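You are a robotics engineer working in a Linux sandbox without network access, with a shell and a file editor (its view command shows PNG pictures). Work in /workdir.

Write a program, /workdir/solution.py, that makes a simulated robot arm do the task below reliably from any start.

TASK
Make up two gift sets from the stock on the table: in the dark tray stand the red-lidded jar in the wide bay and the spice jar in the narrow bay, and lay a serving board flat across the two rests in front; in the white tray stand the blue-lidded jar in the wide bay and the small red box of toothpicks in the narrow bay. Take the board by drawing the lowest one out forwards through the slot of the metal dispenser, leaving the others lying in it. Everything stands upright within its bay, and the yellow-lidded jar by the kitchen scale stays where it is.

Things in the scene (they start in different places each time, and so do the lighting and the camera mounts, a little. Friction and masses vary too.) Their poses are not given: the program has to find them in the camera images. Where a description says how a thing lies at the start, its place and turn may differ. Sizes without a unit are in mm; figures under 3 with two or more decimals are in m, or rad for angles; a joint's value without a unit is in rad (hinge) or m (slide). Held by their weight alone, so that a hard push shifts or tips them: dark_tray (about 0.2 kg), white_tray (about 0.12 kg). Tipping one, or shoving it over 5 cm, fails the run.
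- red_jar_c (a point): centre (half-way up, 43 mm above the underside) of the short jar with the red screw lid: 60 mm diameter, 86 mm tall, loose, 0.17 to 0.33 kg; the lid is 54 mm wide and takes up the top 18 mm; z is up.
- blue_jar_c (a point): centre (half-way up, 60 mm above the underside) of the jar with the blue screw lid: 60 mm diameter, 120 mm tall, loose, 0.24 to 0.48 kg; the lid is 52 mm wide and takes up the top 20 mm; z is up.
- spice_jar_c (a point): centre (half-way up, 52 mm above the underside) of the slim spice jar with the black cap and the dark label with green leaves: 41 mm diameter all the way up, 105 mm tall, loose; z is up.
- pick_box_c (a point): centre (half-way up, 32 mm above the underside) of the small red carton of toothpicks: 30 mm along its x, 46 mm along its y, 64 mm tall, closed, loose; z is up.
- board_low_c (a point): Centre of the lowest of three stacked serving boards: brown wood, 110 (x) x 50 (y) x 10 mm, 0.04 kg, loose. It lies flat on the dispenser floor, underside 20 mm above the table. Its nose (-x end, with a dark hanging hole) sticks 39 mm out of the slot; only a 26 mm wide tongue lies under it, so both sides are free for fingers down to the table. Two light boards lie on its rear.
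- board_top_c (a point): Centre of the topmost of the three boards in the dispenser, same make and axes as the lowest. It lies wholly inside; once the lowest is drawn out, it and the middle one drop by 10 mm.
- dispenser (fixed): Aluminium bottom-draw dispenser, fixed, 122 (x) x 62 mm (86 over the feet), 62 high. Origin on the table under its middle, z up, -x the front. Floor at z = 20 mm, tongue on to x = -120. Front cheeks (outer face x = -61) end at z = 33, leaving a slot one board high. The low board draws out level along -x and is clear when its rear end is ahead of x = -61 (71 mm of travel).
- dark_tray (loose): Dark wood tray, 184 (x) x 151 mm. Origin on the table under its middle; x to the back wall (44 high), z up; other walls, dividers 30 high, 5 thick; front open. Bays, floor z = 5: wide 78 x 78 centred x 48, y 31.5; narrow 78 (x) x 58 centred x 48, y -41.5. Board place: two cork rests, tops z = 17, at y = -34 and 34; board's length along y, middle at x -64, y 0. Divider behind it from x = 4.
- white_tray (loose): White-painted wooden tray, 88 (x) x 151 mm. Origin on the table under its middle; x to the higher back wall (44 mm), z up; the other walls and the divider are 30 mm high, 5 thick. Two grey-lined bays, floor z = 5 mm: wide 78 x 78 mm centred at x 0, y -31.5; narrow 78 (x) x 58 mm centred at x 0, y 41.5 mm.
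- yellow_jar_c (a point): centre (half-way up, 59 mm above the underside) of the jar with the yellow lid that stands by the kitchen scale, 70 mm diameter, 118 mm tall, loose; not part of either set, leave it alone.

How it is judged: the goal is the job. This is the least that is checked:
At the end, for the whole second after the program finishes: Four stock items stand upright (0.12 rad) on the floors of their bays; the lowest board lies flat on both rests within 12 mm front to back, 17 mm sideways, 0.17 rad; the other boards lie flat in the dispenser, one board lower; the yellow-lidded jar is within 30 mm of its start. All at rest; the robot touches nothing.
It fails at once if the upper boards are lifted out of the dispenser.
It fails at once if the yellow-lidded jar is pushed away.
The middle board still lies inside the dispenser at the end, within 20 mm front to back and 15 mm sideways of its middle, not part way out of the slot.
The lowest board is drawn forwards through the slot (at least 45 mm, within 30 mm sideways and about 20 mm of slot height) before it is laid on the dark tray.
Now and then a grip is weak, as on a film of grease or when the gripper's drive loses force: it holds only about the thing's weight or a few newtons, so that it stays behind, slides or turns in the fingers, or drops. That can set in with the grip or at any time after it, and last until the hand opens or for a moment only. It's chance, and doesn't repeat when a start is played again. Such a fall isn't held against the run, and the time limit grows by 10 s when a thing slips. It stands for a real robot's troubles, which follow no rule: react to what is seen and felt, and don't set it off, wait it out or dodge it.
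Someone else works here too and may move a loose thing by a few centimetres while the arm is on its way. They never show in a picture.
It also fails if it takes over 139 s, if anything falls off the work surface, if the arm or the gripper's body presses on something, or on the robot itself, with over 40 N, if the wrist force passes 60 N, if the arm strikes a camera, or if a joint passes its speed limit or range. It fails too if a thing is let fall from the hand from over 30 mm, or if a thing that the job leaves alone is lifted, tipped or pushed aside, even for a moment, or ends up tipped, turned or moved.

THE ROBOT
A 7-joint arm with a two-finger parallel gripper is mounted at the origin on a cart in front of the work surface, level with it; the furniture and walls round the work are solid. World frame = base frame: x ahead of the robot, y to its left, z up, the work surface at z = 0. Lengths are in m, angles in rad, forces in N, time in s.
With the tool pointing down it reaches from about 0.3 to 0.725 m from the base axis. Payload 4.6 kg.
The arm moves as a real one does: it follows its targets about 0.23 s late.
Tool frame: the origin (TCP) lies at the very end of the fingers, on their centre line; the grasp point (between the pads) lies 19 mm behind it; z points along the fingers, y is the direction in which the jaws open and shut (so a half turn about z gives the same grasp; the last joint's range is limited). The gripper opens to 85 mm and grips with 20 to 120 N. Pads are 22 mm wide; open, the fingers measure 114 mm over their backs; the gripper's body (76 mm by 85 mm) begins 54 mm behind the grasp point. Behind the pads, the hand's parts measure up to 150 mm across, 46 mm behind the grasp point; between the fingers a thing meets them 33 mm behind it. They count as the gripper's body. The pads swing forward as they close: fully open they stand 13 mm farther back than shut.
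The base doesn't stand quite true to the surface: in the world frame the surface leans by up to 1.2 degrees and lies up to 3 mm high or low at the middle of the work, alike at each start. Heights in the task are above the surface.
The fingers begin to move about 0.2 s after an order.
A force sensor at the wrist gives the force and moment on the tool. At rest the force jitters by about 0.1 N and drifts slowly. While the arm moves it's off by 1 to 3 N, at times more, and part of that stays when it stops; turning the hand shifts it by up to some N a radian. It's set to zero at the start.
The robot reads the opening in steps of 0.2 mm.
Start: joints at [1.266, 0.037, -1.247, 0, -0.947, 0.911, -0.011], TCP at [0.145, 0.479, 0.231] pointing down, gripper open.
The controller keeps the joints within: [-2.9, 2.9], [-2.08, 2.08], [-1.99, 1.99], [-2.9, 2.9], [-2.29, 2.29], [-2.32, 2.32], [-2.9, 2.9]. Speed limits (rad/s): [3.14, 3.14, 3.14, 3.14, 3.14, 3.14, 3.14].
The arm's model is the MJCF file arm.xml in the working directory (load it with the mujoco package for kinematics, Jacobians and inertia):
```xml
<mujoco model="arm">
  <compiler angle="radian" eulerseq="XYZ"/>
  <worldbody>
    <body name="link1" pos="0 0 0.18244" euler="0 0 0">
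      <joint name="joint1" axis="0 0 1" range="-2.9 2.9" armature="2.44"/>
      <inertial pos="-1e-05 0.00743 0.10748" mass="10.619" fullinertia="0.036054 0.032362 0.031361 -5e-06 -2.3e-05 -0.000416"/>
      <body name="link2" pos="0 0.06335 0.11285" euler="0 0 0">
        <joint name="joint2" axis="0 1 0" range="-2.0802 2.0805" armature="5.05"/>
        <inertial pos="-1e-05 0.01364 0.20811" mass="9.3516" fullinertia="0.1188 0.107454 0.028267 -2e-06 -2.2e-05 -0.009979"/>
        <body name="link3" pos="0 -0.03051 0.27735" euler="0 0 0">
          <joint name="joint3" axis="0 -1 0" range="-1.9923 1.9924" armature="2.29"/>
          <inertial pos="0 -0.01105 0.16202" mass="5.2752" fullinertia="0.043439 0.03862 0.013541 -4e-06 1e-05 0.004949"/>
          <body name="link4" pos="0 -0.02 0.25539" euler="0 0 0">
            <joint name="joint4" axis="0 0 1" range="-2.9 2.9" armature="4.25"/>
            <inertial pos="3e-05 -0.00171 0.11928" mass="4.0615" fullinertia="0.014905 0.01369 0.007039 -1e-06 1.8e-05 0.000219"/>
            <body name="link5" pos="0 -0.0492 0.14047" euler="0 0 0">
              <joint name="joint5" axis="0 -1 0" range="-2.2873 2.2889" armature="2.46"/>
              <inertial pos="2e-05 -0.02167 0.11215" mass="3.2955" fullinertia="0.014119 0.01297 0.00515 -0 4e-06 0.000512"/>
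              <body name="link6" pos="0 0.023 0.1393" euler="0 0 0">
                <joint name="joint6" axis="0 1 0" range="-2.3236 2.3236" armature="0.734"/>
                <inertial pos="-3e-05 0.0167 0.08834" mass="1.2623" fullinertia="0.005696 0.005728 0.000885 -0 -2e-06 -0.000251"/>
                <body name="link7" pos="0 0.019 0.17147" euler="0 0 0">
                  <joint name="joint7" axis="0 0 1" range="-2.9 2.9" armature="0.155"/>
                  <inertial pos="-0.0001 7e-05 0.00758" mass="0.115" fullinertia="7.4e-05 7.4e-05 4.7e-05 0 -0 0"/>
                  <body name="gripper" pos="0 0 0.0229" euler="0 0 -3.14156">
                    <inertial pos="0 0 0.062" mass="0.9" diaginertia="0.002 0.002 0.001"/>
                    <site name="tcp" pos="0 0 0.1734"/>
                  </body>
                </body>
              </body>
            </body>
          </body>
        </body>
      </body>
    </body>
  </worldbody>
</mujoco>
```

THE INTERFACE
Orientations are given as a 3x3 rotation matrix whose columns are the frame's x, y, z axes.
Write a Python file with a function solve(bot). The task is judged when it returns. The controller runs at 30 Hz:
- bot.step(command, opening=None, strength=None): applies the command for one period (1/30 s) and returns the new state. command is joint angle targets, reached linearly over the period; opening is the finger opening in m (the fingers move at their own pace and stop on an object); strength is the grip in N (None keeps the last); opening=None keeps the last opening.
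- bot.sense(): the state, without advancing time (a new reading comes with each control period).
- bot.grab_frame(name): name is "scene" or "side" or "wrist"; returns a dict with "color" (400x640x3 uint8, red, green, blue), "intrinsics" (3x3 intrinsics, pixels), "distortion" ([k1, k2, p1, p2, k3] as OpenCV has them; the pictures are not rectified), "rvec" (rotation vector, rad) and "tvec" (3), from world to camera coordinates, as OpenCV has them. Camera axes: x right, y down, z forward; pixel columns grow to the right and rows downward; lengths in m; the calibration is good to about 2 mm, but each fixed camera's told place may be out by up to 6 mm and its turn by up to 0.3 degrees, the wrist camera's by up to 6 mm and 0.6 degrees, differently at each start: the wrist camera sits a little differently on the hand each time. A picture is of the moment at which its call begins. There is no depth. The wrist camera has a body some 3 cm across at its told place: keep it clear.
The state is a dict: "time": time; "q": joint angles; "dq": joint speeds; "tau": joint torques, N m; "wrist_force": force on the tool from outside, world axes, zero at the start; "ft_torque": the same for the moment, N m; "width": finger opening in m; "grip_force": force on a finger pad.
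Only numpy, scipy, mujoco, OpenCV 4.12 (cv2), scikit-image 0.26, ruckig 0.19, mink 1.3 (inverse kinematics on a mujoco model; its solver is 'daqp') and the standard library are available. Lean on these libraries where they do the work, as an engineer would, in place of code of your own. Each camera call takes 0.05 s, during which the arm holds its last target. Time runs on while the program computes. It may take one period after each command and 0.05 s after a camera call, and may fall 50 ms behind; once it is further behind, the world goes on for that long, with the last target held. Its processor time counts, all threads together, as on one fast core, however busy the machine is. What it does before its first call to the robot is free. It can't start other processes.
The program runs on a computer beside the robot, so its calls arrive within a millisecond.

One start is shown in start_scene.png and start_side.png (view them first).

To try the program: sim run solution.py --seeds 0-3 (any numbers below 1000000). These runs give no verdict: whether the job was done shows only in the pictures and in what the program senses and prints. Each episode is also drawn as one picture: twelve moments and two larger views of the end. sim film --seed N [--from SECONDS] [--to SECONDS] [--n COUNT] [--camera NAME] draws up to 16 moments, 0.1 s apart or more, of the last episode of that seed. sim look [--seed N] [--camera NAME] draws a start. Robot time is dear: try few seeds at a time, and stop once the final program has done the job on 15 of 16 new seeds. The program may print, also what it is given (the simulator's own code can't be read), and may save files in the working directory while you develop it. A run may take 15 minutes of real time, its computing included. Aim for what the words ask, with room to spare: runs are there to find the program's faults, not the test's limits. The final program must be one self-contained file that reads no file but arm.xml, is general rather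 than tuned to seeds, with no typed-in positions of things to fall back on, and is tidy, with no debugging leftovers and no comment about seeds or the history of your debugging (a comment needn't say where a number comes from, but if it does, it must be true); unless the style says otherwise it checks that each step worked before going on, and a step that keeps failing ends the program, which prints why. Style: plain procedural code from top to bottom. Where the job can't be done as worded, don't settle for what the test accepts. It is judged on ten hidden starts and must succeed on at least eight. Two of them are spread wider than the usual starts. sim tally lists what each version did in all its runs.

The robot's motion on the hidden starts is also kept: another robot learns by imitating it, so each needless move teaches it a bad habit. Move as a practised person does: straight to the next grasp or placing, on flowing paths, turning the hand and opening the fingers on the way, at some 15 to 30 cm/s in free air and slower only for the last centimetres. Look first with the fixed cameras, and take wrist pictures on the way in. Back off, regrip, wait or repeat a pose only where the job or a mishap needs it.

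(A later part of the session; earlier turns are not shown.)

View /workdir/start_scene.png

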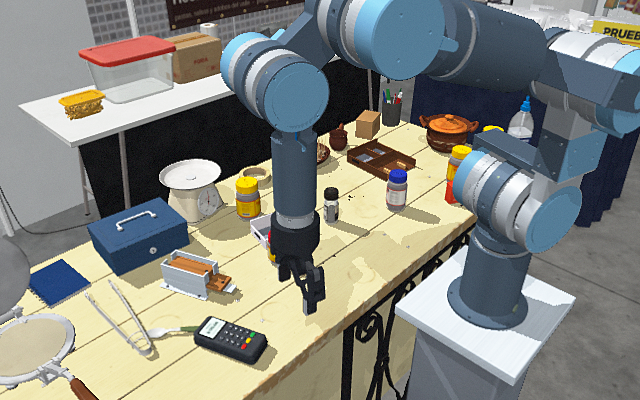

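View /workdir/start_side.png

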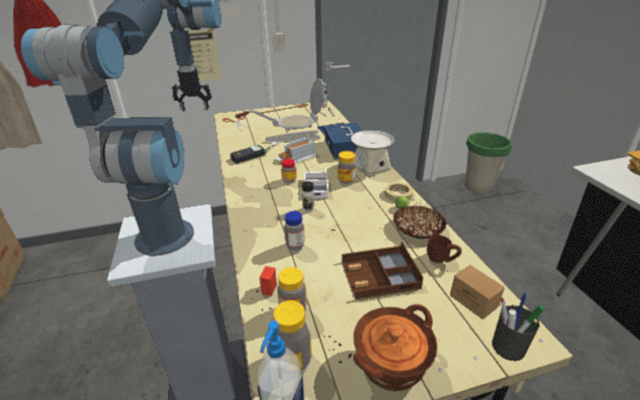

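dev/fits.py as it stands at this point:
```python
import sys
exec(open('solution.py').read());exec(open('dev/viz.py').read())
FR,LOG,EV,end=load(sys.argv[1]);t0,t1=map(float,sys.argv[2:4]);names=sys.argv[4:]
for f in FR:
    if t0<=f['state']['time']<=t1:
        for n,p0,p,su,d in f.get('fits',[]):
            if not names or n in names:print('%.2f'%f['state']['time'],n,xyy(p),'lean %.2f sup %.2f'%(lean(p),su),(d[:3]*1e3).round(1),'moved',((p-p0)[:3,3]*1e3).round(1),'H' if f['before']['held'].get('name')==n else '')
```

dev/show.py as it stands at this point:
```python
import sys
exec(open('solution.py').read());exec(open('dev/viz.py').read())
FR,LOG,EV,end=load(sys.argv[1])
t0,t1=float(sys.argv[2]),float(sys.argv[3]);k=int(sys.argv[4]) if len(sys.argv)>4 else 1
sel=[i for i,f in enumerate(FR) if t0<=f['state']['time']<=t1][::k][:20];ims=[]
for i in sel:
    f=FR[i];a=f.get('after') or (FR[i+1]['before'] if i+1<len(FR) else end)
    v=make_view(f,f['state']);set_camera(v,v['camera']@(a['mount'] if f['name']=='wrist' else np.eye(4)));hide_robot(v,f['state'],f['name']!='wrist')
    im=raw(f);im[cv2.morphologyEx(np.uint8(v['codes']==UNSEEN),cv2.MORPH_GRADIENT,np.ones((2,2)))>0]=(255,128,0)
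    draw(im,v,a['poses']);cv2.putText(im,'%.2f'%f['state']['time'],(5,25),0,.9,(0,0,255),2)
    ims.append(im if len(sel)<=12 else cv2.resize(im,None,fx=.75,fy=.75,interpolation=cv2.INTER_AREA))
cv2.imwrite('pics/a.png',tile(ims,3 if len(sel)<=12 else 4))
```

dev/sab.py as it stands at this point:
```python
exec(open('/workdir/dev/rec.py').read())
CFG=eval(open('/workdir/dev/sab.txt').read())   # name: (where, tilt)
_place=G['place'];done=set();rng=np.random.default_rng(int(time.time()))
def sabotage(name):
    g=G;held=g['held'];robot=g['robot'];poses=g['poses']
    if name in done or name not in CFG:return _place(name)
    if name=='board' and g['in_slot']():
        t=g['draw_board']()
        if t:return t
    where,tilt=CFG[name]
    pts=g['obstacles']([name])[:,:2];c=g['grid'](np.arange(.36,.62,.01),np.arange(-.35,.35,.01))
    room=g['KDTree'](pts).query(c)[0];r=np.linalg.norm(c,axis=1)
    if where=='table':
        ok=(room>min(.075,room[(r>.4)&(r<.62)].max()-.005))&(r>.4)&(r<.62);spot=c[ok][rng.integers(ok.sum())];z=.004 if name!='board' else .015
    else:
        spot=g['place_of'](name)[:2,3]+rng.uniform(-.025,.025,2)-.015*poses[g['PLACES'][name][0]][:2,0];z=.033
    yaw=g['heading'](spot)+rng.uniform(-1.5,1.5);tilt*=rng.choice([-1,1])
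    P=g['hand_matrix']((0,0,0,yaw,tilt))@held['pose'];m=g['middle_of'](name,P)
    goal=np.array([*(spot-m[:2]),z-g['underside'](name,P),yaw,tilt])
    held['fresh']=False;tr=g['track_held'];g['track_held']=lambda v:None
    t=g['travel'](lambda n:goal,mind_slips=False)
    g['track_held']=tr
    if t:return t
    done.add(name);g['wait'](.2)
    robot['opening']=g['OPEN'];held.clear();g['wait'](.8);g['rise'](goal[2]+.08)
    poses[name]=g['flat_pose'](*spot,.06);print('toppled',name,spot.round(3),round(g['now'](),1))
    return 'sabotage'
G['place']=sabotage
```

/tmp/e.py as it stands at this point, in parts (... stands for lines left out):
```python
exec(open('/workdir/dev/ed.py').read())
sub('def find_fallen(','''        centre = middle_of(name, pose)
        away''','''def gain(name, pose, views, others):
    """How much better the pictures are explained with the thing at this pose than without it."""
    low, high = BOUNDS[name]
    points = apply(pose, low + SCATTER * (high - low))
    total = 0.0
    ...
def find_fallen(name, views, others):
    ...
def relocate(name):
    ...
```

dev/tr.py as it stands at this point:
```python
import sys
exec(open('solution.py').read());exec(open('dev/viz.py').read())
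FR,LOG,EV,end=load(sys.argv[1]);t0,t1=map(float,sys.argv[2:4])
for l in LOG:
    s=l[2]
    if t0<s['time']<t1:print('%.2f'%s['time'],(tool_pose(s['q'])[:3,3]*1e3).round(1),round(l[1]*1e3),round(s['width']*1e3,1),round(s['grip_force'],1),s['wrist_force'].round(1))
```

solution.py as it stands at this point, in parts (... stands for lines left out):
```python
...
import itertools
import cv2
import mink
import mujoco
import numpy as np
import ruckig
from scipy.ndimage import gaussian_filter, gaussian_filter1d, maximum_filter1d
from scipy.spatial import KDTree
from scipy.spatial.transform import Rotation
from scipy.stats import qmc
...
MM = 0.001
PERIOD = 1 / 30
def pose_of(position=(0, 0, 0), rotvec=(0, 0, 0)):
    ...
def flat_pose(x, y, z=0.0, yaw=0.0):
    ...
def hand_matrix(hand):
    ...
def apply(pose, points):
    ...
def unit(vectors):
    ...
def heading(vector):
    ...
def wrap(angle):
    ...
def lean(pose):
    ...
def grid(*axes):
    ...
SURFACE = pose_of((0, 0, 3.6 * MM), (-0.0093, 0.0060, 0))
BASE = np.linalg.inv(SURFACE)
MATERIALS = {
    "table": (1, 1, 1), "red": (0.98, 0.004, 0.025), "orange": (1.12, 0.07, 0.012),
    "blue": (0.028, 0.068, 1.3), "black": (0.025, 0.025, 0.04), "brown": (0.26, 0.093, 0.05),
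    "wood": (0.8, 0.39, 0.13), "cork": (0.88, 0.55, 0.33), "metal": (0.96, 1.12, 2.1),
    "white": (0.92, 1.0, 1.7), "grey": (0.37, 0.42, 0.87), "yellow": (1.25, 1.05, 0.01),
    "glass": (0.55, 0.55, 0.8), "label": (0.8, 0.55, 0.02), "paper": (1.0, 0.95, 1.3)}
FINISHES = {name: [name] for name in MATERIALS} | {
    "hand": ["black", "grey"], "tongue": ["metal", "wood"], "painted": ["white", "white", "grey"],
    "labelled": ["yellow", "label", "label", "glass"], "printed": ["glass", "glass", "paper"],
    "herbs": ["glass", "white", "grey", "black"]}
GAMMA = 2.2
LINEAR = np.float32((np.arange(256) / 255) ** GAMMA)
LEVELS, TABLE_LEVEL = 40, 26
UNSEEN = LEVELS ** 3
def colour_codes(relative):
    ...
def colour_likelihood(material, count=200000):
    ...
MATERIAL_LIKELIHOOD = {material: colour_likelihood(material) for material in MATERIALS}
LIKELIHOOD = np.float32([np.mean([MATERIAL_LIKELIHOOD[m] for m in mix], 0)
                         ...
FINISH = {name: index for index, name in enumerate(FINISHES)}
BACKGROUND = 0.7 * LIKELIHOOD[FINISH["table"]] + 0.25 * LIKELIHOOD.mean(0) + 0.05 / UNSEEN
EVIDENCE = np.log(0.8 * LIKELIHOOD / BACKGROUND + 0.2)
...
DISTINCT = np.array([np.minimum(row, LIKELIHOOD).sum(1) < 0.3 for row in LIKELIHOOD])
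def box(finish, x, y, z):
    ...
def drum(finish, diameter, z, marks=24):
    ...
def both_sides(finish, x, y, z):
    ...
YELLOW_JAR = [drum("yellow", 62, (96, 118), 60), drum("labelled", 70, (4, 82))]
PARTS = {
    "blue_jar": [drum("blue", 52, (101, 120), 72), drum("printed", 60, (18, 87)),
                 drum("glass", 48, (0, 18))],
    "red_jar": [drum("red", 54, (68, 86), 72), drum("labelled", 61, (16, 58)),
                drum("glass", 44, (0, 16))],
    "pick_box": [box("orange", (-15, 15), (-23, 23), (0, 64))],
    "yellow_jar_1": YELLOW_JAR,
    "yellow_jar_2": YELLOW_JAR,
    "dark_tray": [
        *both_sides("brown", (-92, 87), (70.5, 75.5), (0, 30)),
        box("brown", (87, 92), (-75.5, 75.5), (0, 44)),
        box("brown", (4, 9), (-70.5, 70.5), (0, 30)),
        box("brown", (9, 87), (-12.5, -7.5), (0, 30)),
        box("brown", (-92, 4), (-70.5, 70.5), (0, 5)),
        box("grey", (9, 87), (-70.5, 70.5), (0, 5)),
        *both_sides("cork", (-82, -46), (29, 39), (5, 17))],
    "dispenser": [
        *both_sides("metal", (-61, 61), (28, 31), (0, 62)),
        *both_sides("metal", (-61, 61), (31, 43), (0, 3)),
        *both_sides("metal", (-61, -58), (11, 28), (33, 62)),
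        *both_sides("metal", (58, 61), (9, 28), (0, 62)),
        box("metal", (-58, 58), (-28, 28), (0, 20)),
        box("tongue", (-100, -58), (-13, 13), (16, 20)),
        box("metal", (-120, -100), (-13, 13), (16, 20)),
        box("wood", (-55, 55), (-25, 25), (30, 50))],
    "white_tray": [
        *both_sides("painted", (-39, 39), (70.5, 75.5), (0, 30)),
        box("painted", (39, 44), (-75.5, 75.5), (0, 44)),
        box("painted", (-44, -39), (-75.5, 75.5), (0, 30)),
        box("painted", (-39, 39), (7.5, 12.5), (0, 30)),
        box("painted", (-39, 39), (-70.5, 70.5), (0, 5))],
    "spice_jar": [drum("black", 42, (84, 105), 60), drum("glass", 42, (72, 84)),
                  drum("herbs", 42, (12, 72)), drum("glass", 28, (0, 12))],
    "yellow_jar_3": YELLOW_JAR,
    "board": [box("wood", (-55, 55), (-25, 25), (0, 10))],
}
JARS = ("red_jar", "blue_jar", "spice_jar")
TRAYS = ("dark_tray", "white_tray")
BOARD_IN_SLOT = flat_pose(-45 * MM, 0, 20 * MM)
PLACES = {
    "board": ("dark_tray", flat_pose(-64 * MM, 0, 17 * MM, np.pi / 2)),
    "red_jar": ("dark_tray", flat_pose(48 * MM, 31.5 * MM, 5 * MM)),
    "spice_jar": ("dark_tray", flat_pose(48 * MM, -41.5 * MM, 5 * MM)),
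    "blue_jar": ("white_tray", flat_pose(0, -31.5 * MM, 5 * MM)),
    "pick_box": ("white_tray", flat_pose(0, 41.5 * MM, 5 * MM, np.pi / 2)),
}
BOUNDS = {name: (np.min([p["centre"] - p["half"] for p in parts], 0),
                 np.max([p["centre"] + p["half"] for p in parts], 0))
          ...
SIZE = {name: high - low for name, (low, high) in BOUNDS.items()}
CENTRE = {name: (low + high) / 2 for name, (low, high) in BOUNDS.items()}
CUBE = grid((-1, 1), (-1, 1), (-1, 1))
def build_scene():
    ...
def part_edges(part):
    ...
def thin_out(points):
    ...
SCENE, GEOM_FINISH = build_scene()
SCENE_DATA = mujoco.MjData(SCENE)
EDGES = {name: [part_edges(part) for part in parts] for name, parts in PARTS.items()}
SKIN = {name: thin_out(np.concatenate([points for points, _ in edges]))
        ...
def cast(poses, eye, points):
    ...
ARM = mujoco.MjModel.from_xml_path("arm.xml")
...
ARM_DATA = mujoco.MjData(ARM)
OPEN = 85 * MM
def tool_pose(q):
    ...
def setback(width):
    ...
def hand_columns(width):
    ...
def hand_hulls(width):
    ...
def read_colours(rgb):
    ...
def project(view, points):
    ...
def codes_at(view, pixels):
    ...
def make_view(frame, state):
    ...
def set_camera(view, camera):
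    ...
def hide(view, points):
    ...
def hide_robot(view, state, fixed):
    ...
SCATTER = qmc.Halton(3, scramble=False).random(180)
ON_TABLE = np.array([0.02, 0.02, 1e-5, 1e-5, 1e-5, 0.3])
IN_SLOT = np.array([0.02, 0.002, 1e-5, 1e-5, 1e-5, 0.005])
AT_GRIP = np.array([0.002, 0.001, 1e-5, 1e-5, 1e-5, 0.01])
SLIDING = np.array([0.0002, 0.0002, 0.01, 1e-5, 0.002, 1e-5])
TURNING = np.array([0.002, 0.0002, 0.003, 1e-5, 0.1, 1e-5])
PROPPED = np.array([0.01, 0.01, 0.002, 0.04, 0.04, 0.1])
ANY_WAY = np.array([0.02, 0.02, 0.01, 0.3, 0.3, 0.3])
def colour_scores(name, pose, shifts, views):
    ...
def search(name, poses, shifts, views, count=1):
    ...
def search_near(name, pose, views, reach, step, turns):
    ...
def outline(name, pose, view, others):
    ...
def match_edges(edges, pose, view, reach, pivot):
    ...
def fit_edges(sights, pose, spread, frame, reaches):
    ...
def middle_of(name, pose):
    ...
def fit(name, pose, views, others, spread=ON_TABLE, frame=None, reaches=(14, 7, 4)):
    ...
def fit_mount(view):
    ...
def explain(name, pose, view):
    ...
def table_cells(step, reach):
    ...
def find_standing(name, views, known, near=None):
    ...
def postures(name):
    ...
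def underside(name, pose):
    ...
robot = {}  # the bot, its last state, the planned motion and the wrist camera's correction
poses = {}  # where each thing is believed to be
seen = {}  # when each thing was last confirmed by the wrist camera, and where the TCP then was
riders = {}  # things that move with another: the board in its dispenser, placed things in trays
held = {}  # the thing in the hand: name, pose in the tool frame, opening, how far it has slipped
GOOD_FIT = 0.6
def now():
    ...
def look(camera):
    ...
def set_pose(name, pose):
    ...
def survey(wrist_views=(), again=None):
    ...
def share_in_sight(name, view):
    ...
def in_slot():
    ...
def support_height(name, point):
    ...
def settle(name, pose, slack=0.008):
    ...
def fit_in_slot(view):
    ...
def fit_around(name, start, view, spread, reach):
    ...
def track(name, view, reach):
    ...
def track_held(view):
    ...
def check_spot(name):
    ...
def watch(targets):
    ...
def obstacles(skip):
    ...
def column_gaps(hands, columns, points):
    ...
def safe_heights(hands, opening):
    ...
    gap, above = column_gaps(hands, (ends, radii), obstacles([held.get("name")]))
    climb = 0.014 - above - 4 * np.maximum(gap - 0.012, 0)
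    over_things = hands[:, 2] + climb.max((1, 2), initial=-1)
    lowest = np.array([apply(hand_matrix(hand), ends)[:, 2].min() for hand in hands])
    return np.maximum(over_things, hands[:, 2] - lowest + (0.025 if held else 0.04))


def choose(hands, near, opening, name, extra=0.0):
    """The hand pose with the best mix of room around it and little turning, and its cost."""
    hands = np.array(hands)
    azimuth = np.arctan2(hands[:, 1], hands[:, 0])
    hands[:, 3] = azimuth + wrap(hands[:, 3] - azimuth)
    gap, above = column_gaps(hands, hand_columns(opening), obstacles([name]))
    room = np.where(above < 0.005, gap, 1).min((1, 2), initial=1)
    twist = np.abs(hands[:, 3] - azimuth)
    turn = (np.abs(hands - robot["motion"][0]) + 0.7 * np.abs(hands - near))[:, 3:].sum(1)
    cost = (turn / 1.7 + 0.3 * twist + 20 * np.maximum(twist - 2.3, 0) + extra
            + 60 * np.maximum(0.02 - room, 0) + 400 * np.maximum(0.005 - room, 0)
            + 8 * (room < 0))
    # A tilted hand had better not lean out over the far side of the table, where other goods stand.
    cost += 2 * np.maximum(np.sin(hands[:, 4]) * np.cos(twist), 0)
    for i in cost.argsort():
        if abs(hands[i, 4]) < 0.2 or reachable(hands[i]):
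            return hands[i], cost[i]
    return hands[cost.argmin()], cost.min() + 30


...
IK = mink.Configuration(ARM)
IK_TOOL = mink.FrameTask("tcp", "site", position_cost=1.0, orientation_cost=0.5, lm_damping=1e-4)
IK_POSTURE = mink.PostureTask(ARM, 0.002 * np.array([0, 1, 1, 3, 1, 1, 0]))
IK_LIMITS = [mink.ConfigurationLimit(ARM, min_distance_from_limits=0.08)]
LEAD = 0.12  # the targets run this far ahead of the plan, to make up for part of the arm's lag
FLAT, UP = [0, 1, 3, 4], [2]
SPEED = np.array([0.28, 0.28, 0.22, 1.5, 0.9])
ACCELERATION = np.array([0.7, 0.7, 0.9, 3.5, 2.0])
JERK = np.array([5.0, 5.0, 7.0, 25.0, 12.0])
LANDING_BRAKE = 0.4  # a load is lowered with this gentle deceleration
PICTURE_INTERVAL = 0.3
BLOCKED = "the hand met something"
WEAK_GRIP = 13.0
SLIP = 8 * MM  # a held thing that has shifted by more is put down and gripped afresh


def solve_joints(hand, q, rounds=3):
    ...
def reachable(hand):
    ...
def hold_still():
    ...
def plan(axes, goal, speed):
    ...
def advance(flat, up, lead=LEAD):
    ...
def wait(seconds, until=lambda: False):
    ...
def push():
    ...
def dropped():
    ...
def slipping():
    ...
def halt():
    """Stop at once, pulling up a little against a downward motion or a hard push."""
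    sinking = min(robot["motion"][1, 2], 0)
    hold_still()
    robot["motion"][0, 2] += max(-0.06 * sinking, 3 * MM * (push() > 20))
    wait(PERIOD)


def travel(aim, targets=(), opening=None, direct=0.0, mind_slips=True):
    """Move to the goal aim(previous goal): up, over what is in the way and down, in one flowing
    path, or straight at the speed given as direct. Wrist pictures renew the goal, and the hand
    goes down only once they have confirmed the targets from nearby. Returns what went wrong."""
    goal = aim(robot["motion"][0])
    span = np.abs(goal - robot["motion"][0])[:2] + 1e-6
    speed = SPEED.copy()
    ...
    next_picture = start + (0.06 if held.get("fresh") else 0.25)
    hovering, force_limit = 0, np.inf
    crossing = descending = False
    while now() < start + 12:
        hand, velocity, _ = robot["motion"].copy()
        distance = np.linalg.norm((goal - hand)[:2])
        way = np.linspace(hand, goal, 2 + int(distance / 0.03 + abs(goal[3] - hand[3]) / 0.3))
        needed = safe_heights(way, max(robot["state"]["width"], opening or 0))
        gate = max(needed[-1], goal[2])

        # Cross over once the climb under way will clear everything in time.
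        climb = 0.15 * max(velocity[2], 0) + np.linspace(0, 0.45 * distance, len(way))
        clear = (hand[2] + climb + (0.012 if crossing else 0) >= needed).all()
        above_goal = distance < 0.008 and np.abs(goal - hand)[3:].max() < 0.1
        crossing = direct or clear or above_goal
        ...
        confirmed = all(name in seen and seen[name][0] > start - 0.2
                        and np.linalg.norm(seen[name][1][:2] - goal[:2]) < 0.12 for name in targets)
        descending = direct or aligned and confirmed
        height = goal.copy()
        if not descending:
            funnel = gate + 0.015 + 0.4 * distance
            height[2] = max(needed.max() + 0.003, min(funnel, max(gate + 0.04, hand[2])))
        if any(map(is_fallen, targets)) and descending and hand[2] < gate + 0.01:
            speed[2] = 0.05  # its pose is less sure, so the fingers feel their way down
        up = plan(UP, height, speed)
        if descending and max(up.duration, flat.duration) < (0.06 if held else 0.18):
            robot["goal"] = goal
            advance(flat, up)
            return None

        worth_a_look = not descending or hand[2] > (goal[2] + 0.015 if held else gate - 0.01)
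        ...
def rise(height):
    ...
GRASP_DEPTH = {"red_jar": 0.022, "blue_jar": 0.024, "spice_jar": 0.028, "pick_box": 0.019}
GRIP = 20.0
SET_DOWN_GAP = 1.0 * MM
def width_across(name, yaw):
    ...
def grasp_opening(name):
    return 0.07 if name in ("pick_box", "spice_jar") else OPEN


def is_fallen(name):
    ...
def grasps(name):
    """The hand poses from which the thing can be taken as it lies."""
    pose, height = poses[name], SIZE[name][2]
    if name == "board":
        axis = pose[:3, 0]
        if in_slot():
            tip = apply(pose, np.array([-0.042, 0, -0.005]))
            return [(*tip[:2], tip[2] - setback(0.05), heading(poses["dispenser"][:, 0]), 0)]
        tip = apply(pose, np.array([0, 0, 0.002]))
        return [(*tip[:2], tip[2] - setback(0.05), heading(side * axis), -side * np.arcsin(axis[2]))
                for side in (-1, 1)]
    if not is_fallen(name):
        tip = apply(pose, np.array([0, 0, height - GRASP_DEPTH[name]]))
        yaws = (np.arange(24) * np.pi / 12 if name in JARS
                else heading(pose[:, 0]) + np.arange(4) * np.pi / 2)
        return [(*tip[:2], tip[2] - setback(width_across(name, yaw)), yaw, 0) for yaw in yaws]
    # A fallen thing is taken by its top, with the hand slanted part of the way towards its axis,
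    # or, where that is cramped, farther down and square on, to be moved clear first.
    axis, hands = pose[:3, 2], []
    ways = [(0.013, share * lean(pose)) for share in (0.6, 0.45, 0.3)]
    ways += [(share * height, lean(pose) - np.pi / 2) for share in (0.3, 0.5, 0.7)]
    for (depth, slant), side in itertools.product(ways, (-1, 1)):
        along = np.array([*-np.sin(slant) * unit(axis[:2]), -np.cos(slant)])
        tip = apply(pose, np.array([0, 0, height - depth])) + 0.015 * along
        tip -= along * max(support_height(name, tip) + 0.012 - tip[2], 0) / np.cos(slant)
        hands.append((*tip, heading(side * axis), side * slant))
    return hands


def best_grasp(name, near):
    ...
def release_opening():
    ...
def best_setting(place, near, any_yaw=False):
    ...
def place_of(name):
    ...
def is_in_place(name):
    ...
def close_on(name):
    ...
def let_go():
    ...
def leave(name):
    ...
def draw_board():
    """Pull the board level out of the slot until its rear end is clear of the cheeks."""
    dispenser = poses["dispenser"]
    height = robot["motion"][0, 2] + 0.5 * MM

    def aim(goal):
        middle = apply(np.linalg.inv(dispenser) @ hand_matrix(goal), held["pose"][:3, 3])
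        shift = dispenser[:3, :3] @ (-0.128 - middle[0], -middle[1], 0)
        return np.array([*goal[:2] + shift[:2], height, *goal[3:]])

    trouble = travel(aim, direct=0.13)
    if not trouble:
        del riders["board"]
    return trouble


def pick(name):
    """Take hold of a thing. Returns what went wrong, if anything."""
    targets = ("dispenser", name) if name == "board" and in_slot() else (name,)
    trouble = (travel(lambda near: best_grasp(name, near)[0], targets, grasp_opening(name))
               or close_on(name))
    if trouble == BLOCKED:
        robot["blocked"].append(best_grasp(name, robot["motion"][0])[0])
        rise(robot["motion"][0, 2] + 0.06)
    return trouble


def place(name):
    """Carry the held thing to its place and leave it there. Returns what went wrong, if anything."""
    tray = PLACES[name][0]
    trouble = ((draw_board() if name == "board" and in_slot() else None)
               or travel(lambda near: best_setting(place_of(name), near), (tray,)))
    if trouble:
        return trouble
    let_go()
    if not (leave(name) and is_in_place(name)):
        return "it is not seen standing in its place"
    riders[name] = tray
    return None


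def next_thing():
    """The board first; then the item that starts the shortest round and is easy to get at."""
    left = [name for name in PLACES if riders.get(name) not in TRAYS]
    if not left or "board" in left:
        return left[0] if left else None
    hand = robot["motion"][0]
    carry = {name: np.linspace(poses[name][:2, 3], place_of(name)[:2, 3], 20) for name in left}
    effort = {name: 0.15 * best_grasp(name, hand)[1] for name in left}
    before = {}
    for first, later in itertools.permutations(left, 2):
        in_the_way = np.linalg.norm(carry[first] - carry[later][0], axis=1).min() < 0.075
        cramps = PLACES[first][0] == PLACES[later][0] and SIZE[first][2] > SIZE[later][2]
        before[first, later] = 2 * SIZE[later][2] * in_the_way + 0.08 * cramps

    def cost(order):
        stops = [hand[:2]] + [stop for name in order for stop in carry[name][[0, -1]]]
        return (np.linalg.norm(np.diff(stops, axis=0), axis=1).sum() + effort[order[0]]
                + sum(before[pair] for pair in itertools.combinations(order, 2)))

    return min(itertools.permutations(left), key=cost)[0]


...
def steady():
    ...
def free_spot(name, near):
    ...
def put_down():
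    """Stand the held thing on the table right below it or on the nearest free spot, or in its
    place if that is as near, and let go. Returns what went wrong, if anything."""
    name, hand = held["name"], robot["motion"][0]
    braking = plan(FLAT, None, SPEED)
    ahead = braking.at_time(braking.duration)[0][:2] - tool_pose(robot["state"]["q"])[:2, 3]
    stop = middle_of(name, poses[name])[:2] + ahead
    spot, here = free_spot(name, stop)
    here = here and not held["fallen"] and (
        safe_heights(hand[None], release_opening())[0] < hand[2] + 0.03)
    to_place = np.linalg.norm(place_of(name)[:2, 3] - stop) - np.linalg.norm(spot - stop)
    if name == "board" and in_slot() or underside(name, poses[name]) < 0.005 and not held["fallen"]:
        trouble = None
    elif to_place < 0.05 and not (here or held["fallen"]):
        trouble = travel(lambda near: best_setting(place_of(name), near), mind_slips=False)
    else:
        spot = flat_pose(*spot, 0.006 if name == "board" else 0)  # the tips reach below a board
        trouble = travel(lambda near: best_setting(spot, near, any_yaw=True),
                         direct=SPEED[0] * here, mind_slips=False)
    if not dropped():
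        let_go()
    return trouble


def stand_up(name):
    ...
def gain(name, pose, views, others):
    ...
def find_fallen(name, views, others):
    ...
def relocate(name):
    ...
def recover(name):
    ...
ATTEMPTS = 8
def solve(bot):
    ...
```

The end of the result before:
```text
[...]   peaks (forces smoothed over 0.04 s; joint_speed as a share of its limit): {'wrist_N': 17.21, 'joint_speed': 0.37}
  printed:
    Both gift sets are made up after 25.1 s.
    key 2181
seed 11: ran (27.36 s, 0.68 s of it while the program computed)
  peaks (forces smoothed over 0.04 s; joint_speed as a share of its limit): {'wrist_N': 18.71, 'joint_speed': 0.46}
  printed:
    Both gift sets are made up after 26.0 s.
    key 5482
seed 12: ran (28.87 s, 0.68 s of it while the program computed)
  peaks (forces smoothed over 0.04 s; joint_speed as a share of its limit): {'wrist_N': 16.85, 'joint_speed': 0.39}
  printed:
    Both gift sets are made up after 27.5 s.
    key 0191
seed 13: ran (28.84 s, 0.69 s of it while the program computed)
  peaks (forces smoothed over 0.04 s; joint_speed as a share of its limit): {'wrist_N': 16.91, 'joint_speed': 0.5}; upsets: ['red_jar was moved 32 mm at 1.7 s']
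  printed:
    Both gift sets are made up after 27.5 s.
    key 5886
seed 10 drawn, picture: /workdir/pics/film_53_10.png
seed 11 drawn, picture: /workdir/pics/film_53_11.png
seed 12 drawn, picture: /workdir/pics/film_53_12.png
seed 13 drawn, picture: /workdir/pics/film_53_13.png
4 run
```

```bash
cd /workdir && python - <<'E'
s=open('dev/sab.py').read()
a=s.index("    yaw=g['heading'](spot)");b=s.index("    held['fresh']")
s=s[:a]+'''    H=[]
    for k in range(30):
        yaw=g['heading'](spot)+rng.uniform(-1.5,1.5);tl=tilt*rng.choice([-1,1])
        P=g['hand_matrix']((0,0,0,yaw,tl))@held['pose'];m=g['middle_of'](name,P)
        H.append([*(spot-m[:2]),z-g['underside'](name,P),yaw,tl])
    goal=g['choose'](H,robot['motion'][0],.085,name,rng.uniform(0,3,30))[0]
'''+s[b:]
open('dev/sab.py','w').write(s)
E
sim run dev/sab.py --seeds 12; cp data/run_0191.pkl data/run_sabE.pkl; sim run dev/rec.py --seeds 14-17
```

View /workdir/pics/film_53_13.png

```text
seed 12: stopped at 10.91 s: the force at the wrist passed 60 N (10.91 s, 1.02 s of it while the program computed)
  peaks (forces smoothed over 0.04 s; joint_speed as a share of its limit): {'wrist_N': 92.93, 'joint_speed': 0.32}
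  printed:
    toppled board [ 0.473 -0.193] 8.9
    8.9 s, board: sabotage
    key 0191
seed 12 drawn, picture: /workdir/pics/film_54_12.png
1 run
seed 14: ran (28.64 s, 0.68 s of it while the program computed)
  peaks (forces smoothed over 0.04 s; joint_speed as a share of its limit): {'wrist_N': 18.32, 'joint_speed': 0.34}
  printed:
    Both gift sets are made up after 27.3 s.
    key 9733
seed 15: ran (26.09 s, 0.74 s of it while the program computed)
  peaks (forces smoothed over 0.04 s; joint_speed as a share of its limit): {'wrist_N': 18.88, 'joint_speed': 0.37}
  printed:
    Both gift sets are made up after 24.7 s.
    key 1755
seed 16: ran (29.22 s, 0.73 s of it while the program computed)
  peaks (forces smoothed over 0.04 s; joint_speed as a share of its limit): {'wrist_N': 20.9, 'joint_speed': 0.51}; upsets: ['red_jar was moved 20 mm at 5.5 s']
  printed:
    14.4 s, pick_box: the grip is failing
    Both gift sets are made up after 27.9 s.
    key 8959
seed 17: ran (28.36 s, 0.81 s of it while the program computed)
  peaks (forces smoothed over 0.04 s; joint_speed as a share of its limit): {'wrist_N': 19.95, 'joint_speed': 0.43}
  printed:
    Both gift sets are made up after 27.0 s.
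    key 3691
seed 14 drawn, picture: /workdir/pics/film_58_14.png
seed 15 drawn, picture: /workdir/pics/film_58_15.png
seed 16 drawn, picture: /workdir/pics/film_58_16.png
seed 17 drawn, picture: /workdir/pics/film_58_17.png
4 run
```

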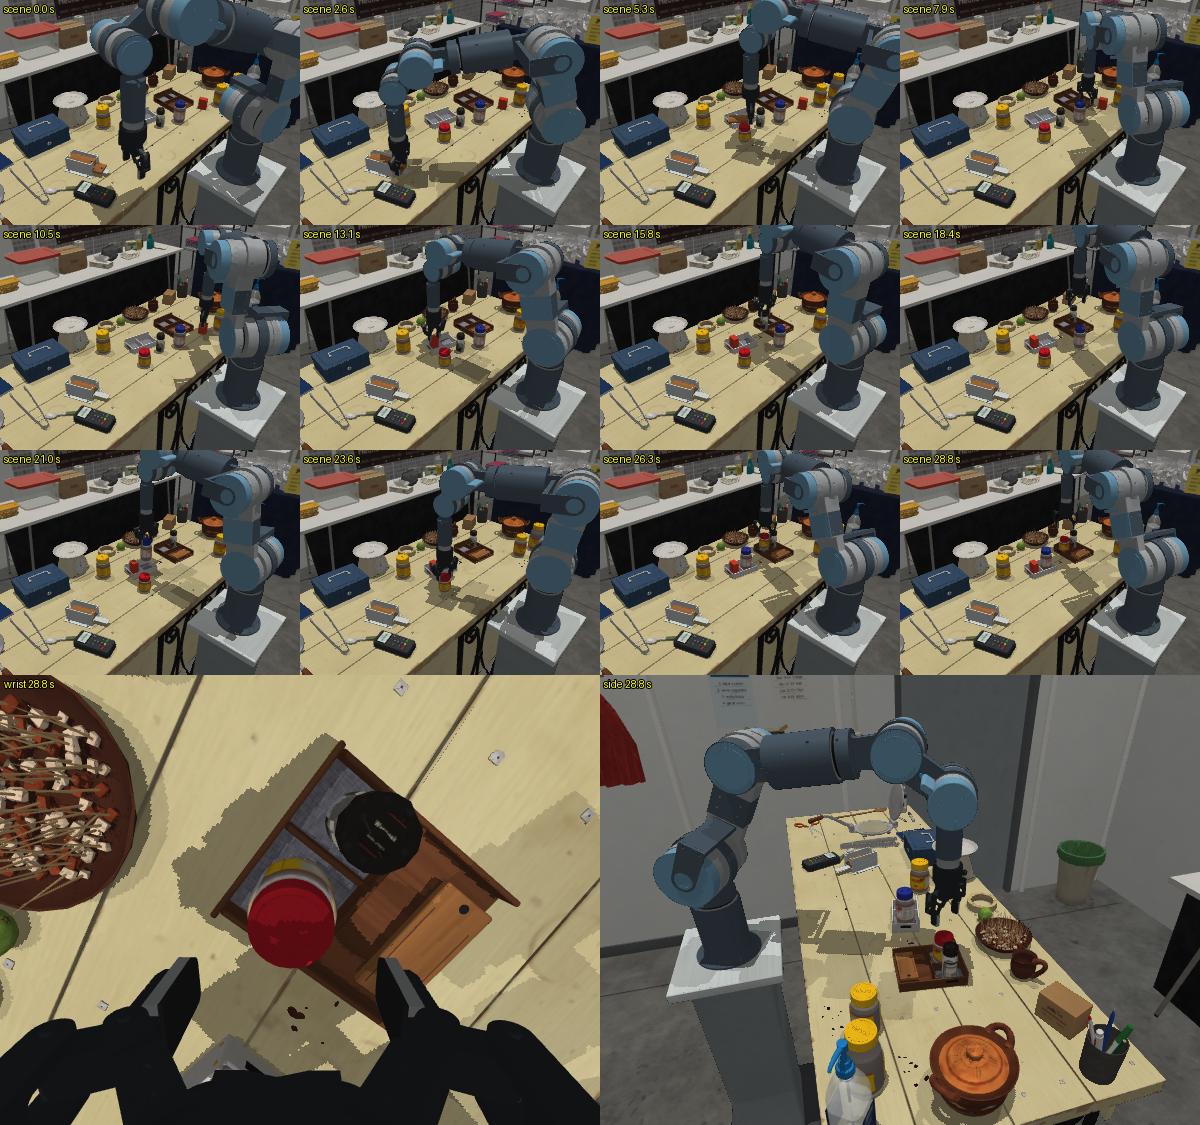

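```bash
cd /workdir && python dev/fits.py sabE 8.9 11 board; python dev/tr.py sabE 10.5 11; python dev/show.py sabE 8.9 11 1
```

View /workdir/pics/a.png

```text
9.57 board [ 475.3 -195.    17.    15.1] lean 0.00 sup 0.13 [1.5 0.9 0. ] moved [ 1.9 -2.3 -0. ] 
9.57 board [ 497.3 -182.1   17.    21.9] lean 0.00 sup 0.10 [0.9 0.6 0. ] moved [ 2.9 -3.4 -0. ] 
9.57 board [ 497.9 -179.6   17.    26.5] lean 0.00 sup 0.13 [1.4 1.1 0. ] moved [ 0.6  2.4 -0. ] 
9.72 board [ 474.1 -189.7   17.    59.8] lean 0.00 sup 0.43 [0.6 0.7 0. ] moved [-13.9 -18.7   0. ] 
9.72 board [ 472.6 -192.4   17.    59.2] lean 0.00 sup 0.60 [0.3 0.4 0. ] moved [-1.5 -2.7  0. ] 
9.72 board [ 472.6 -192.3   17.    59.2] lean 0.00 sup 0.64 [0.4 0.4 0. ] moved [ 0.1  0.1 -0. ] 
9.72 board [ 472.8 -190.2   17.    53.7] lean 0.00 sup 0.33 [0.5 0.6 0. ] moved [-15.2 -10.2   0. ] 
9.72 board [ 472.6 -192.3   17.    59.1] lean 0.00 sup 0.59 [0.4 0.4 0. ] moved [-0.2 -2.1  0. ] 
9.72 board [ 472.6 -192.3   17.    59.2] lean 0.00 sup 0.64 [0.4 0.4 0. ] moved [ 0.1  0.  -0. ] 
9.72 board [ 480.5 -195.3   17.    70. ] lean 0.00 sup 0.30 [0.6 0.5 0. ] moved [-7.5 -6.3  0. ] 
9.72 board [ 472.4 -192.3   17.    59.4] lean 0.00 sup 0.54 [0.4 0.4 0. ] moved [-8.1  3.   0. ] 
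9.72 board [ 472.6 -192.3   17.    59.2] lean 0.00 sup 0.65 [0.4 0.4 0. ] moved [ 0.3  0.  -0. ] 
9.72 board [ 475.2 -188.6   21.2   58.1] lean 0.12 sup 0.45 [0.6 0.6 1.5] moved [-12.8 -17.6   6.2] 
9.72 board [ 472.6 -192.4   18.9   59.3] lean 0.04 sup 0.57 [0.4 0.4 1.3] moved [-2.6 -3.7 -2.4] 
9.72 board [ 472.6 -191.9   18.3   59.4] lean 0.06 sup 0.63 [0.4 0.4 1.5] moved [ 0.   0.5 -0.6] 
9.72 board [ 489.4 -156.7   23.6   77.8] lean 0.61 sup 0.42 [0.4 0.8 1.3] moved [1.5 6.7 7.4] 
9.72 board [ 489.  -156.3   24.1   70.9] lean 0.60 sup 0.51 [0.7 1.1 1.3] moved [-0.4  0.5  0.5] 
9.72 board [ 490.7 -157.6   23.8   68.5] lean 0.63 sup 0.49 [0.8 1.1 1.4] moved [ 1.7 -1.3 -0.3] 
9.72 board [ 474.4 -191.6   23.3   56.2] lean 0.30 sup 0.42 [0.5 0.5 1.3] moved [-13.6 -11.6   8.3] 
9.72 board [ 472.7 -192.4   16.9   59.1] lean 0.08 sup 0.56 [0.4 0.4 1.2] moved [-1.8 -0.9 -6.4] 
9.72 board [ 472.7 -192.4   17.1   59.1] lean 0.02 sup 0.64 [0.4 0.4 1.5] moved [-0.   0.   0.2] 
9.72 board [ 495.1 -159.1   26.6   59.3] lean 0.54 sup 0.40 [0.5 0.7 1.3] moved [-0.8 -5.1 10.3] 
9.72 board [ 493.3 -159.3   23.4   63.4] lean 0.58 sup 0.46 [0.6 0.9 1.5] moved [-1.8 -0.2 -3.2] 
9.72 board [ 492.9 -159.2   23.    63.1] lean 0.61 sup 0.48 [0.7 1.1 1.5] moved [-0.4  0.2 -0.4] 
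9.72 board [ 473.2 -192.4   17.    59.1] lean 0.00 sup 0.63 [0.3 0.4 0. ] moved [ 3.2 -9.4  0. ] 
9.72 board [ 472.6 -192.2   17.    59.1] lean 0.00 sup 0.61 [0.3 0.4 0. ] moved [-0.6  0.1  0. ] 
9.72 board [ 472.6 -192.3   17.    59.2] lean 0.00 sup 0.65 [0.4 0.4 0. ] moved [ 0.  -0.1 -0. ] 
9.72 board [ 473.4 -191.8   17.    59.1] lean 0.00 sup 0.66 [0.3 0.4 0. ] moved [3.4 0.2 0. ] 
9.72 board [ 472.6 -192.3   17.    59.2] lean 0.00 sup 0.61 [0.3 0.4 0. ] moved [-0.8 -0.5  0. ] 
9.72 board [ 472.6 -192.3   17.    59.2] lean 0.00 sup 0.64 [0.4 0.4 0. ] moved [ 0.1 -0.  -0. ] 
9.72 board [ 476.6 -194.8   17.    48.2] lean 0.00 sup 0.37 [0.5 0.6 0. ] moved [-2.4 -2.8  0. ] 
9.72 board [ 472.5 -192.2   17.    58.8] lean 0.00 sup 0.59 [0.4 0.4 0. ] moved [-4.1  2.6  0. ] 
9.72 board [ 472.6 -192.3   17.    59.2] lean 0.00 sup 0.64 [0.4 0.4 0. ] moved [ 0.1 -0.1 -0. ] 
9.72 board [ 473.5 -191.5   21.2 -120.4] lean 0.04 sup 0.65 [0.4 0.4 1.2] moved [ 2.4 -9.5  5. ] 
9.72 board [ 472.6 -191.9   19.1 -120.7] lean 0.07 sup 0.65 [0.3 0.3 1.3] moved [-0.9 -0.4 -2.1] 
9.72 board [ 471.6 -191.1   19.4 -120.5] lean 0.20 sup 0.68 [0.4 0.4 1.4] moved [-1.   0.8  0.3] 
9.72 board [ 473.4 -192.2   20.4   59.2] lean 0.04 sup 0.68 [0.3 0.4 1.1] moved [ 3.4 -9.2  5.4] 
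9.72 board [ 472.6 -192.1   18.3   59.2] lean 0.04 sup 0.62 [0.3 0.4 1.3] moved [-0.8  0.1 -2.2] 
9.72 board [ 472.3 -191.6   18.4   59.7] lean 0.09 sup 0.64 [0.4 0.3 1.5] moved [-0.2  0.5  0.1] 
9.72 board [ 473.5 -191.9   20.4   59.3] lean 0.05 sup 0.73 [0.3 0.4 1.1] moved [3.5 0.1 5.4] 
9.72 board [ 472.6 -191.9   18.8   59.2] lean 0.06 sup 0.66 [0.3 0.3 1.3] moved [-0.9  0.  -1.6] 
9.72 board [ 471.5 -191.1   19.5   59.5] lean 0.21 sup 0.68 [0.4 0.4 1.4] moved [-1.1  0.8  0.7] 
9.72 board [ 477.2 -195.5   20.5   46.2] lean 0.02 sup 0.36 [0.5 0.6 1.4] moved [-1.8 -3.5  5.5] 
9.72 board [ 472.2 -191.8   18.8   58.4] lean 0.14 sup 0.65 [0.4 0.4 1.3] moved [-5.   3.7 -1.7] 
9.72 board [ 471.9 -191.3   19.    59.2] lean 0.16 sup 0.70 [0.3 0.3 1.4] moved [-0.3  0.4  0.3] 
10.08 board [ 472.1 -191.3   18.7   59.2] lean 0.16 sup 0.88 [0.3 0.3 1.5] moved [ 0.2  0.1 -0.3] 
10.43 board [ 472.1 -191.5   18.4   58.9] lean 0.14 sup 0.99 [0.3 0.3 1.5] moved [-0.1 -0.2 -0.4] 
10.52 [ 464.5 -204.5  143. ] 85 85.0 0.0 [-1.   0.7  0.1]
10.55 [ 466.1 -200.8  137.6] 85 85.0 0.0 [-0.1  0.5  1.4]
10.58 [ 467.6 -197.8  131.6] 85 85.0 0.0 [0.1 0.4 0.2]
10.62 [ 468.9 -195.4  125. ] 85 85.0 0.0 [-0.6  0.6  0.2]
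10.65 [ 469.8 -193.6  118. ] 85 85.0 0.0 [-0.9  0.8  0.1]
10.68 [ 470.4 -192.4  110.8] 85 85.0 0.0 [-0.1  0.3  0.8]
10.72 [ 470.9 -191.7  103.5] 85 85.0 0.0 [-0.8 -0.4  0.8]
10.75 [ 471.4 -191.3   96.1] 85 85.0 0.0 [-0.3 -1.   0.2]
10.78 [ 471.8 -190.9   88.8] 85 85.0 0.0 [ 0.  -0.1 -0. ]
10.82 [ 472.2 -190.7   81.5] 85 85.0 0.0 [ 0.5 -0.3  0.5]
10.85 [ 472.5 -190.7   74.1] 85 85.0 0.0 [-0.1  0.1 -0.3]
10.88 [ 472.8 -190.9   66.7] 85 85.0 0.0 [-1.   0.5 -0.4]
```

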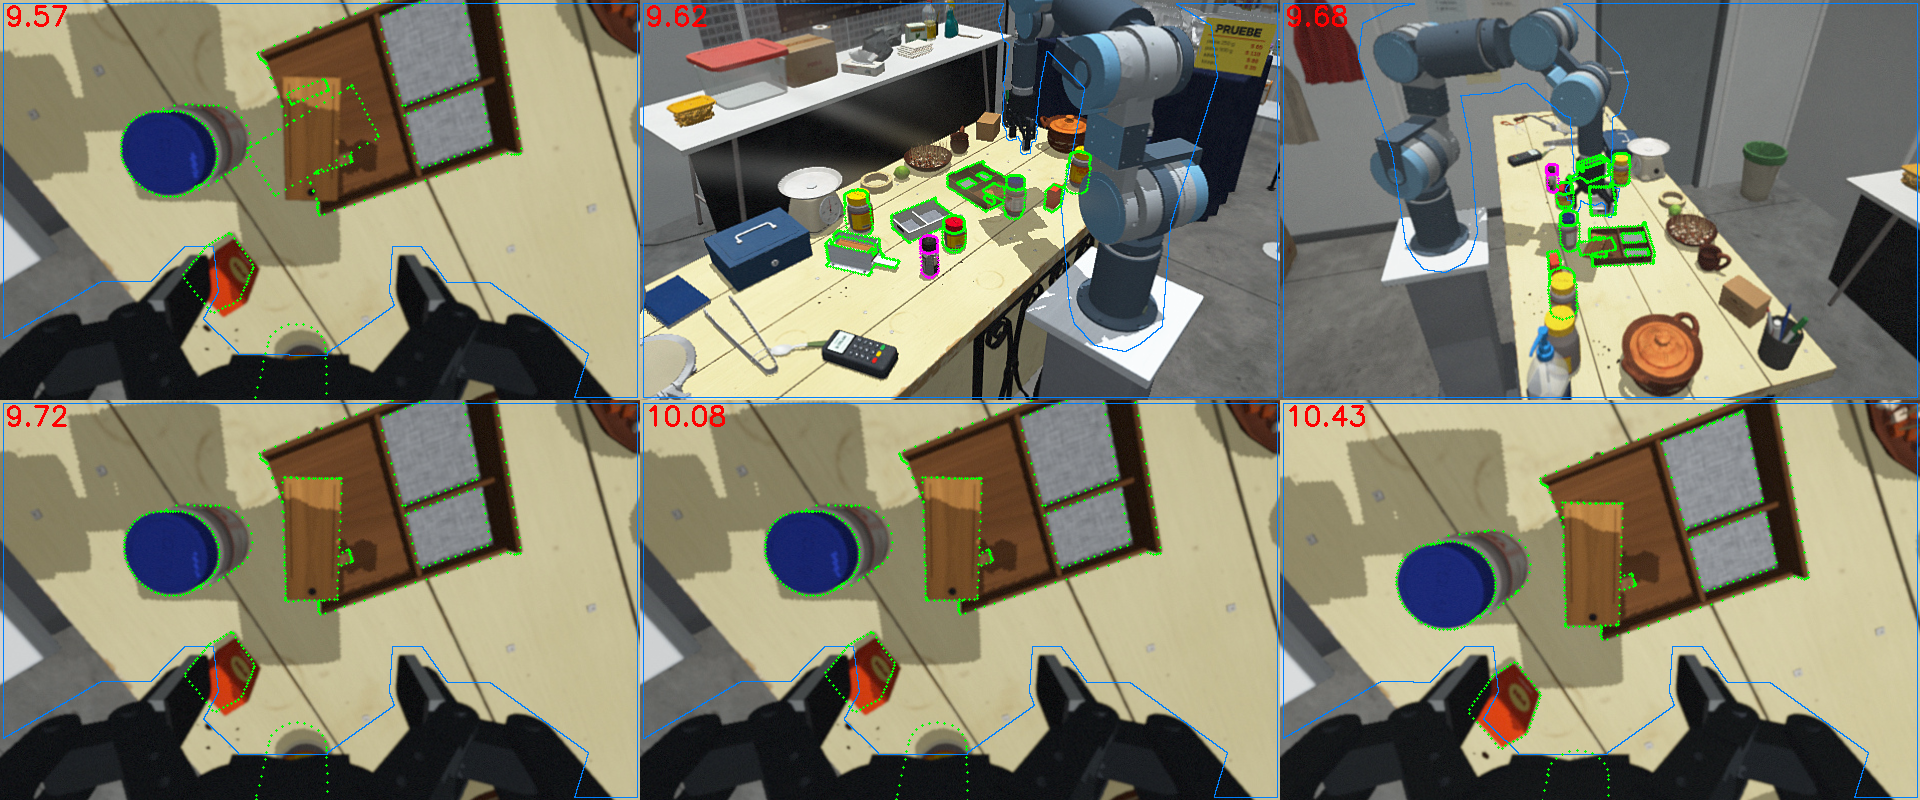

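```bash
cd /workdir && cat > /tmp/e.py <<'E'
exec(open('/workdir/dev/ed.py').read())
rep('''def choose(hands,''','''def room_around(hands, opening, name):
    """For each hand pose, the level gap between the hand and the nearest thing but this one."""
    gap, above = column_gaps(hands, hand_columns(opening), obstacles([name]))
    return np.where(above < 0.005, gap, 1).min((1, 2), initial=1)


def choose(hands,''')
rep('''    gap, above = column_gaps(hands, hand_columns(opening), obstacles([name]))
    room = np.where(above < 0.005, gap, 1).min((1, 2), initial=1)
''','''    room = room_around(hands, opening, name)
''')
rep('''        tip = apply(pose, np.array([0, 0, 0.002]))
        return [(*tip[:2], tip[2] - setback(0.05), heading(side * axis), -side * np.arcsin(axis[2]))
                for side in (-1, 1)]
''','''        tips = apply(pose, grid(np.arange(-2, 3) * 0.02, (0,), (0.003,)))
        return [(*tip[:2], tip[2] - setback(0.05), heading(side * axis), -side * np.arcsin(axis[2]))
                for tip in tips for side in (-1, 1)]
''')
rep('''    return 0.07 if name in ("pick_box", "spice_jar") else OPEN
''','''    return OPEN if name in ("red_jar", "blue_jar") or name == "board" and in_slot() else 0.07
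''')
rep('''def travel(aim, targets=(), opening=None, direct=0.0, mind_slips=True):''','''def travel(aim, name, targets=(), opening=None, direct=0.0, mind_slips=True):''')
rep('''        if any(map(is_fallen, targets)) and descending and hand[2] < gate + 0.01:
            speed[2] = 0.05  # its pose is less sure, so the fingers feel their way down
''','''        if descending and not direct and hand[2] < gate + 0.02 and (
                not held and is_fallen(name) or room_around(goal[None], width, name)[0] < 0):
            speed[2] = FEELING_SPEED
''')
rep('''        needed = safe_heights(way, max(robot["state"]["width"], opening or 0))
''','''        width = max(robot["state"]["width"], opening or 0)
        needed = safe_heights(way, width)
''')
rep('''PICTURE_INTERVAL =''','''FEELING_SPEED = 0.04  # for going down where the fingers may well meet something
PICTURE_INTERVAL =''')
rep('travel(aim, direct=0.13)','travel(aim, "board", direct=0.13)')
rep('near)[0], targets, grasp_opening(name))','near)[0], name, targets, grasp_opening(name))')
rep('near), (tray,)))','near), name, (tray,)))')
rep('near), mind_slips=False)','near), name, mind_slips=False)')
rep('''any_yaw=True),
''','''any_yaw=True), name,
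''')
sub('def next_thing():','''    carry = {''','''def board_is_hemmed_in():
    """Whether other things leave the hand no room to take the board or to lay it on the rests."""
    rests = place_of("board")
    settings = [(*apply(rests, np.array([-0.042 * side, 0, -0.008])), heading(side * rests[:, 0]), 0)
                for side in (-1, 1)]
    return any(room_around(np.array(hands), 0.072, "board").max() < 4 * MM
               for hands in (grasps("board"), settings))


def next_thing():
    """The board first, or the item nearest its place if it is hemmed in; then the item that starts
    the shortest round and is easy to get at."""
    left = [name for name in PLACES if name != "board" and name not in riders]
    if riders.get("board") not in TRAYS:
        if not left or not board_is_hemmed_in():
            return "board"
        spots = np.array([place_of("board")[:2, 3], poses["board"][:2, 3]])
        return min(left, key=lambda name: np.linalg.norm(poses[name][:2, 3] - spots, axis=1).min())
    if not left:
        return None
    hand = robot["motion"][0]
''')
rep('''    effort = {name: 0.15 * best_grasp(name, hand)[1] for name in left}
''','''    effort = {name: 0.15 * best_grasp(name, hand)[1] for name in left}
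''')
save()
E
python /tmp/e.py; sed -i "s/g\['travel'\](lambda n:goal,mind/g['travel'](lambda n:goal,name,mind/" dev/sab.py
cat > dev/room.py <<'E'
import sys
exec(open('solution.py').read());exec(open('dev/viz.py').read())
for key in sys.argv[1:]:
    FR,LOG,EV,end=load(key);T=np.array([f['state']['time'] for f in FR]);out=[]
    for e in EV:
        if not e.startswith('travel'):continue
        t=float(e.split('] ')[1].split()[0].split('-')[1]);l=min(LOG,key=lambda l:abs(l[2]['time']-t-.2));f=FR[min(np.searchsorted(T,t),len(FR)-1)]
        poses.clear();poses.update(f['before']['poses']);h=l[3][0]
        n=min(PLACES,key=lambda n:np.linalg.norm(poses[n][:2,3]-h[:2])-.04*(n=='board'))
        out.append('%s %.0f'%(n[:3],1e3*min(.099,room_around(h[None],l[2]['width'] if l[2]['grip_force']<1 else min(.085,l[2]['width']+.022),n)[0])))
    poses.clear();poses.update(end['poses'])
    off=[(n[:3],(np.linalg.inv(place_of(n))@poses[n])[:2,3].round(4)*1e3) for n in PLACES]
    print(key,' '.join(out),'|',' '.join('%s %.0f,%.0f'%(n,*o) for n,o in off))
E
python dev/room.py 2181 5482 0191 5886 9733 1755 8959 3691 1211 5554 5414 2804 2271
```

```text
2181 boa 9 boa 94 boa 12 spi 62 spi 85 pic 64 pic 51 blu 79 blu 99 red 99 red 20 | boa 1,0 red 1,-0 spi 1,-0 blu 1,0 pic 1,-0
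5482 boa 10 boa 94 boa 14 pic 52 pic 99 blu 49 blu 99 red 99 red 99 spi 99 spi 16 | boa 0,0 red -0,2 spi 0,0 blu 0,-1 pic 0,0
0191 boa 11 boa -29 boa 1 | boa -8,14 red -219,228 spi -266,416 blu -118,-213 pic -414,157
5886 boa 10 boa 94 boa 14 pic 27 pic 59 spi 22 spi 99 blu 99 blu 99 red 99 red 16 | boa 1,-0 red 0,0 spi -1,-0 blu 0,1 pic 0,-0
9733 boa -0 boa 35 boa 14 blu 26 blu 99 spi 99 spi 99 pic 99 pic 9 red 62 red 42 | boa -0,1 red 0,0 spi 0,-0 blu 0,-0 pic 0,-0
1755 boa 8 boa 94 boa 14 red 99 red 64 spi 90 spi 41 pic 25 pic 72 blu 99 blu 99 | boa -0,1 red -0,-0 spi 0,-0 blu 0,0 pic 0,-0
8959 boa 9 boa 94 boa 14 red 99 red 99 pic 21 pic 26 pic 20 pic 81 blu 97 blu 99 spi 99 spi 38 | boa -1,0 red 2,0 spi 0,0 blu 1,-0 pic -0,-0
3691 boa 8 boa 25 boa 14 spi 94 spi 99 blu 99 blu 99 pic 64 pic 10 red 99 red 43 | boa 1,0 red -1,-0 spi 0,0 blu 0,0 pic 0,0
1211 boa 10 boa -14 boa 14 spi 99 spi 99 blu 55 blu 99 pic 59 pic 63 pic 60 pic 9 red 99 red 42 | boa 0,-0 red 2,-0 spi 1,-2 blu 1,-0 pic -0,-0
5554 boa 8 boa 94 boa 14 red 52 red 99 blu 86 blu 99 spi 99 spi 39 pic 99 blu 99 pic 11 | boa -0,0 red 1,2 spi -1,-1 blu 1,0 pic 1,-1
5414 boa 9 boa 14 boa 14 spi 84 spi 99 blu 99 blu 99 red 72 red 45 pic 99 pic 10 | boa 1,0 red 0,2 spi -1,1 blu 0,3 pic 0,-0
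2804 boa 9 boa 12 boa 10 boa 24 boa 14 blu 82 blu 99 pic 15 pic 38 pic 16 pic 9 red 99 red 99 spi 99 spi 33 | boa 0,0 red -0,1 spi -1,4 blu 1,0 pic 0,-0
2271 boa 5 boa 13 boa 14 red 34 red 67 blu 99 blu 95 pic 57 pic 10 spi 44 spi 38 | boa 1,0 red -1,2 spi 1,0 blu -0,-2 pic -0,0
```

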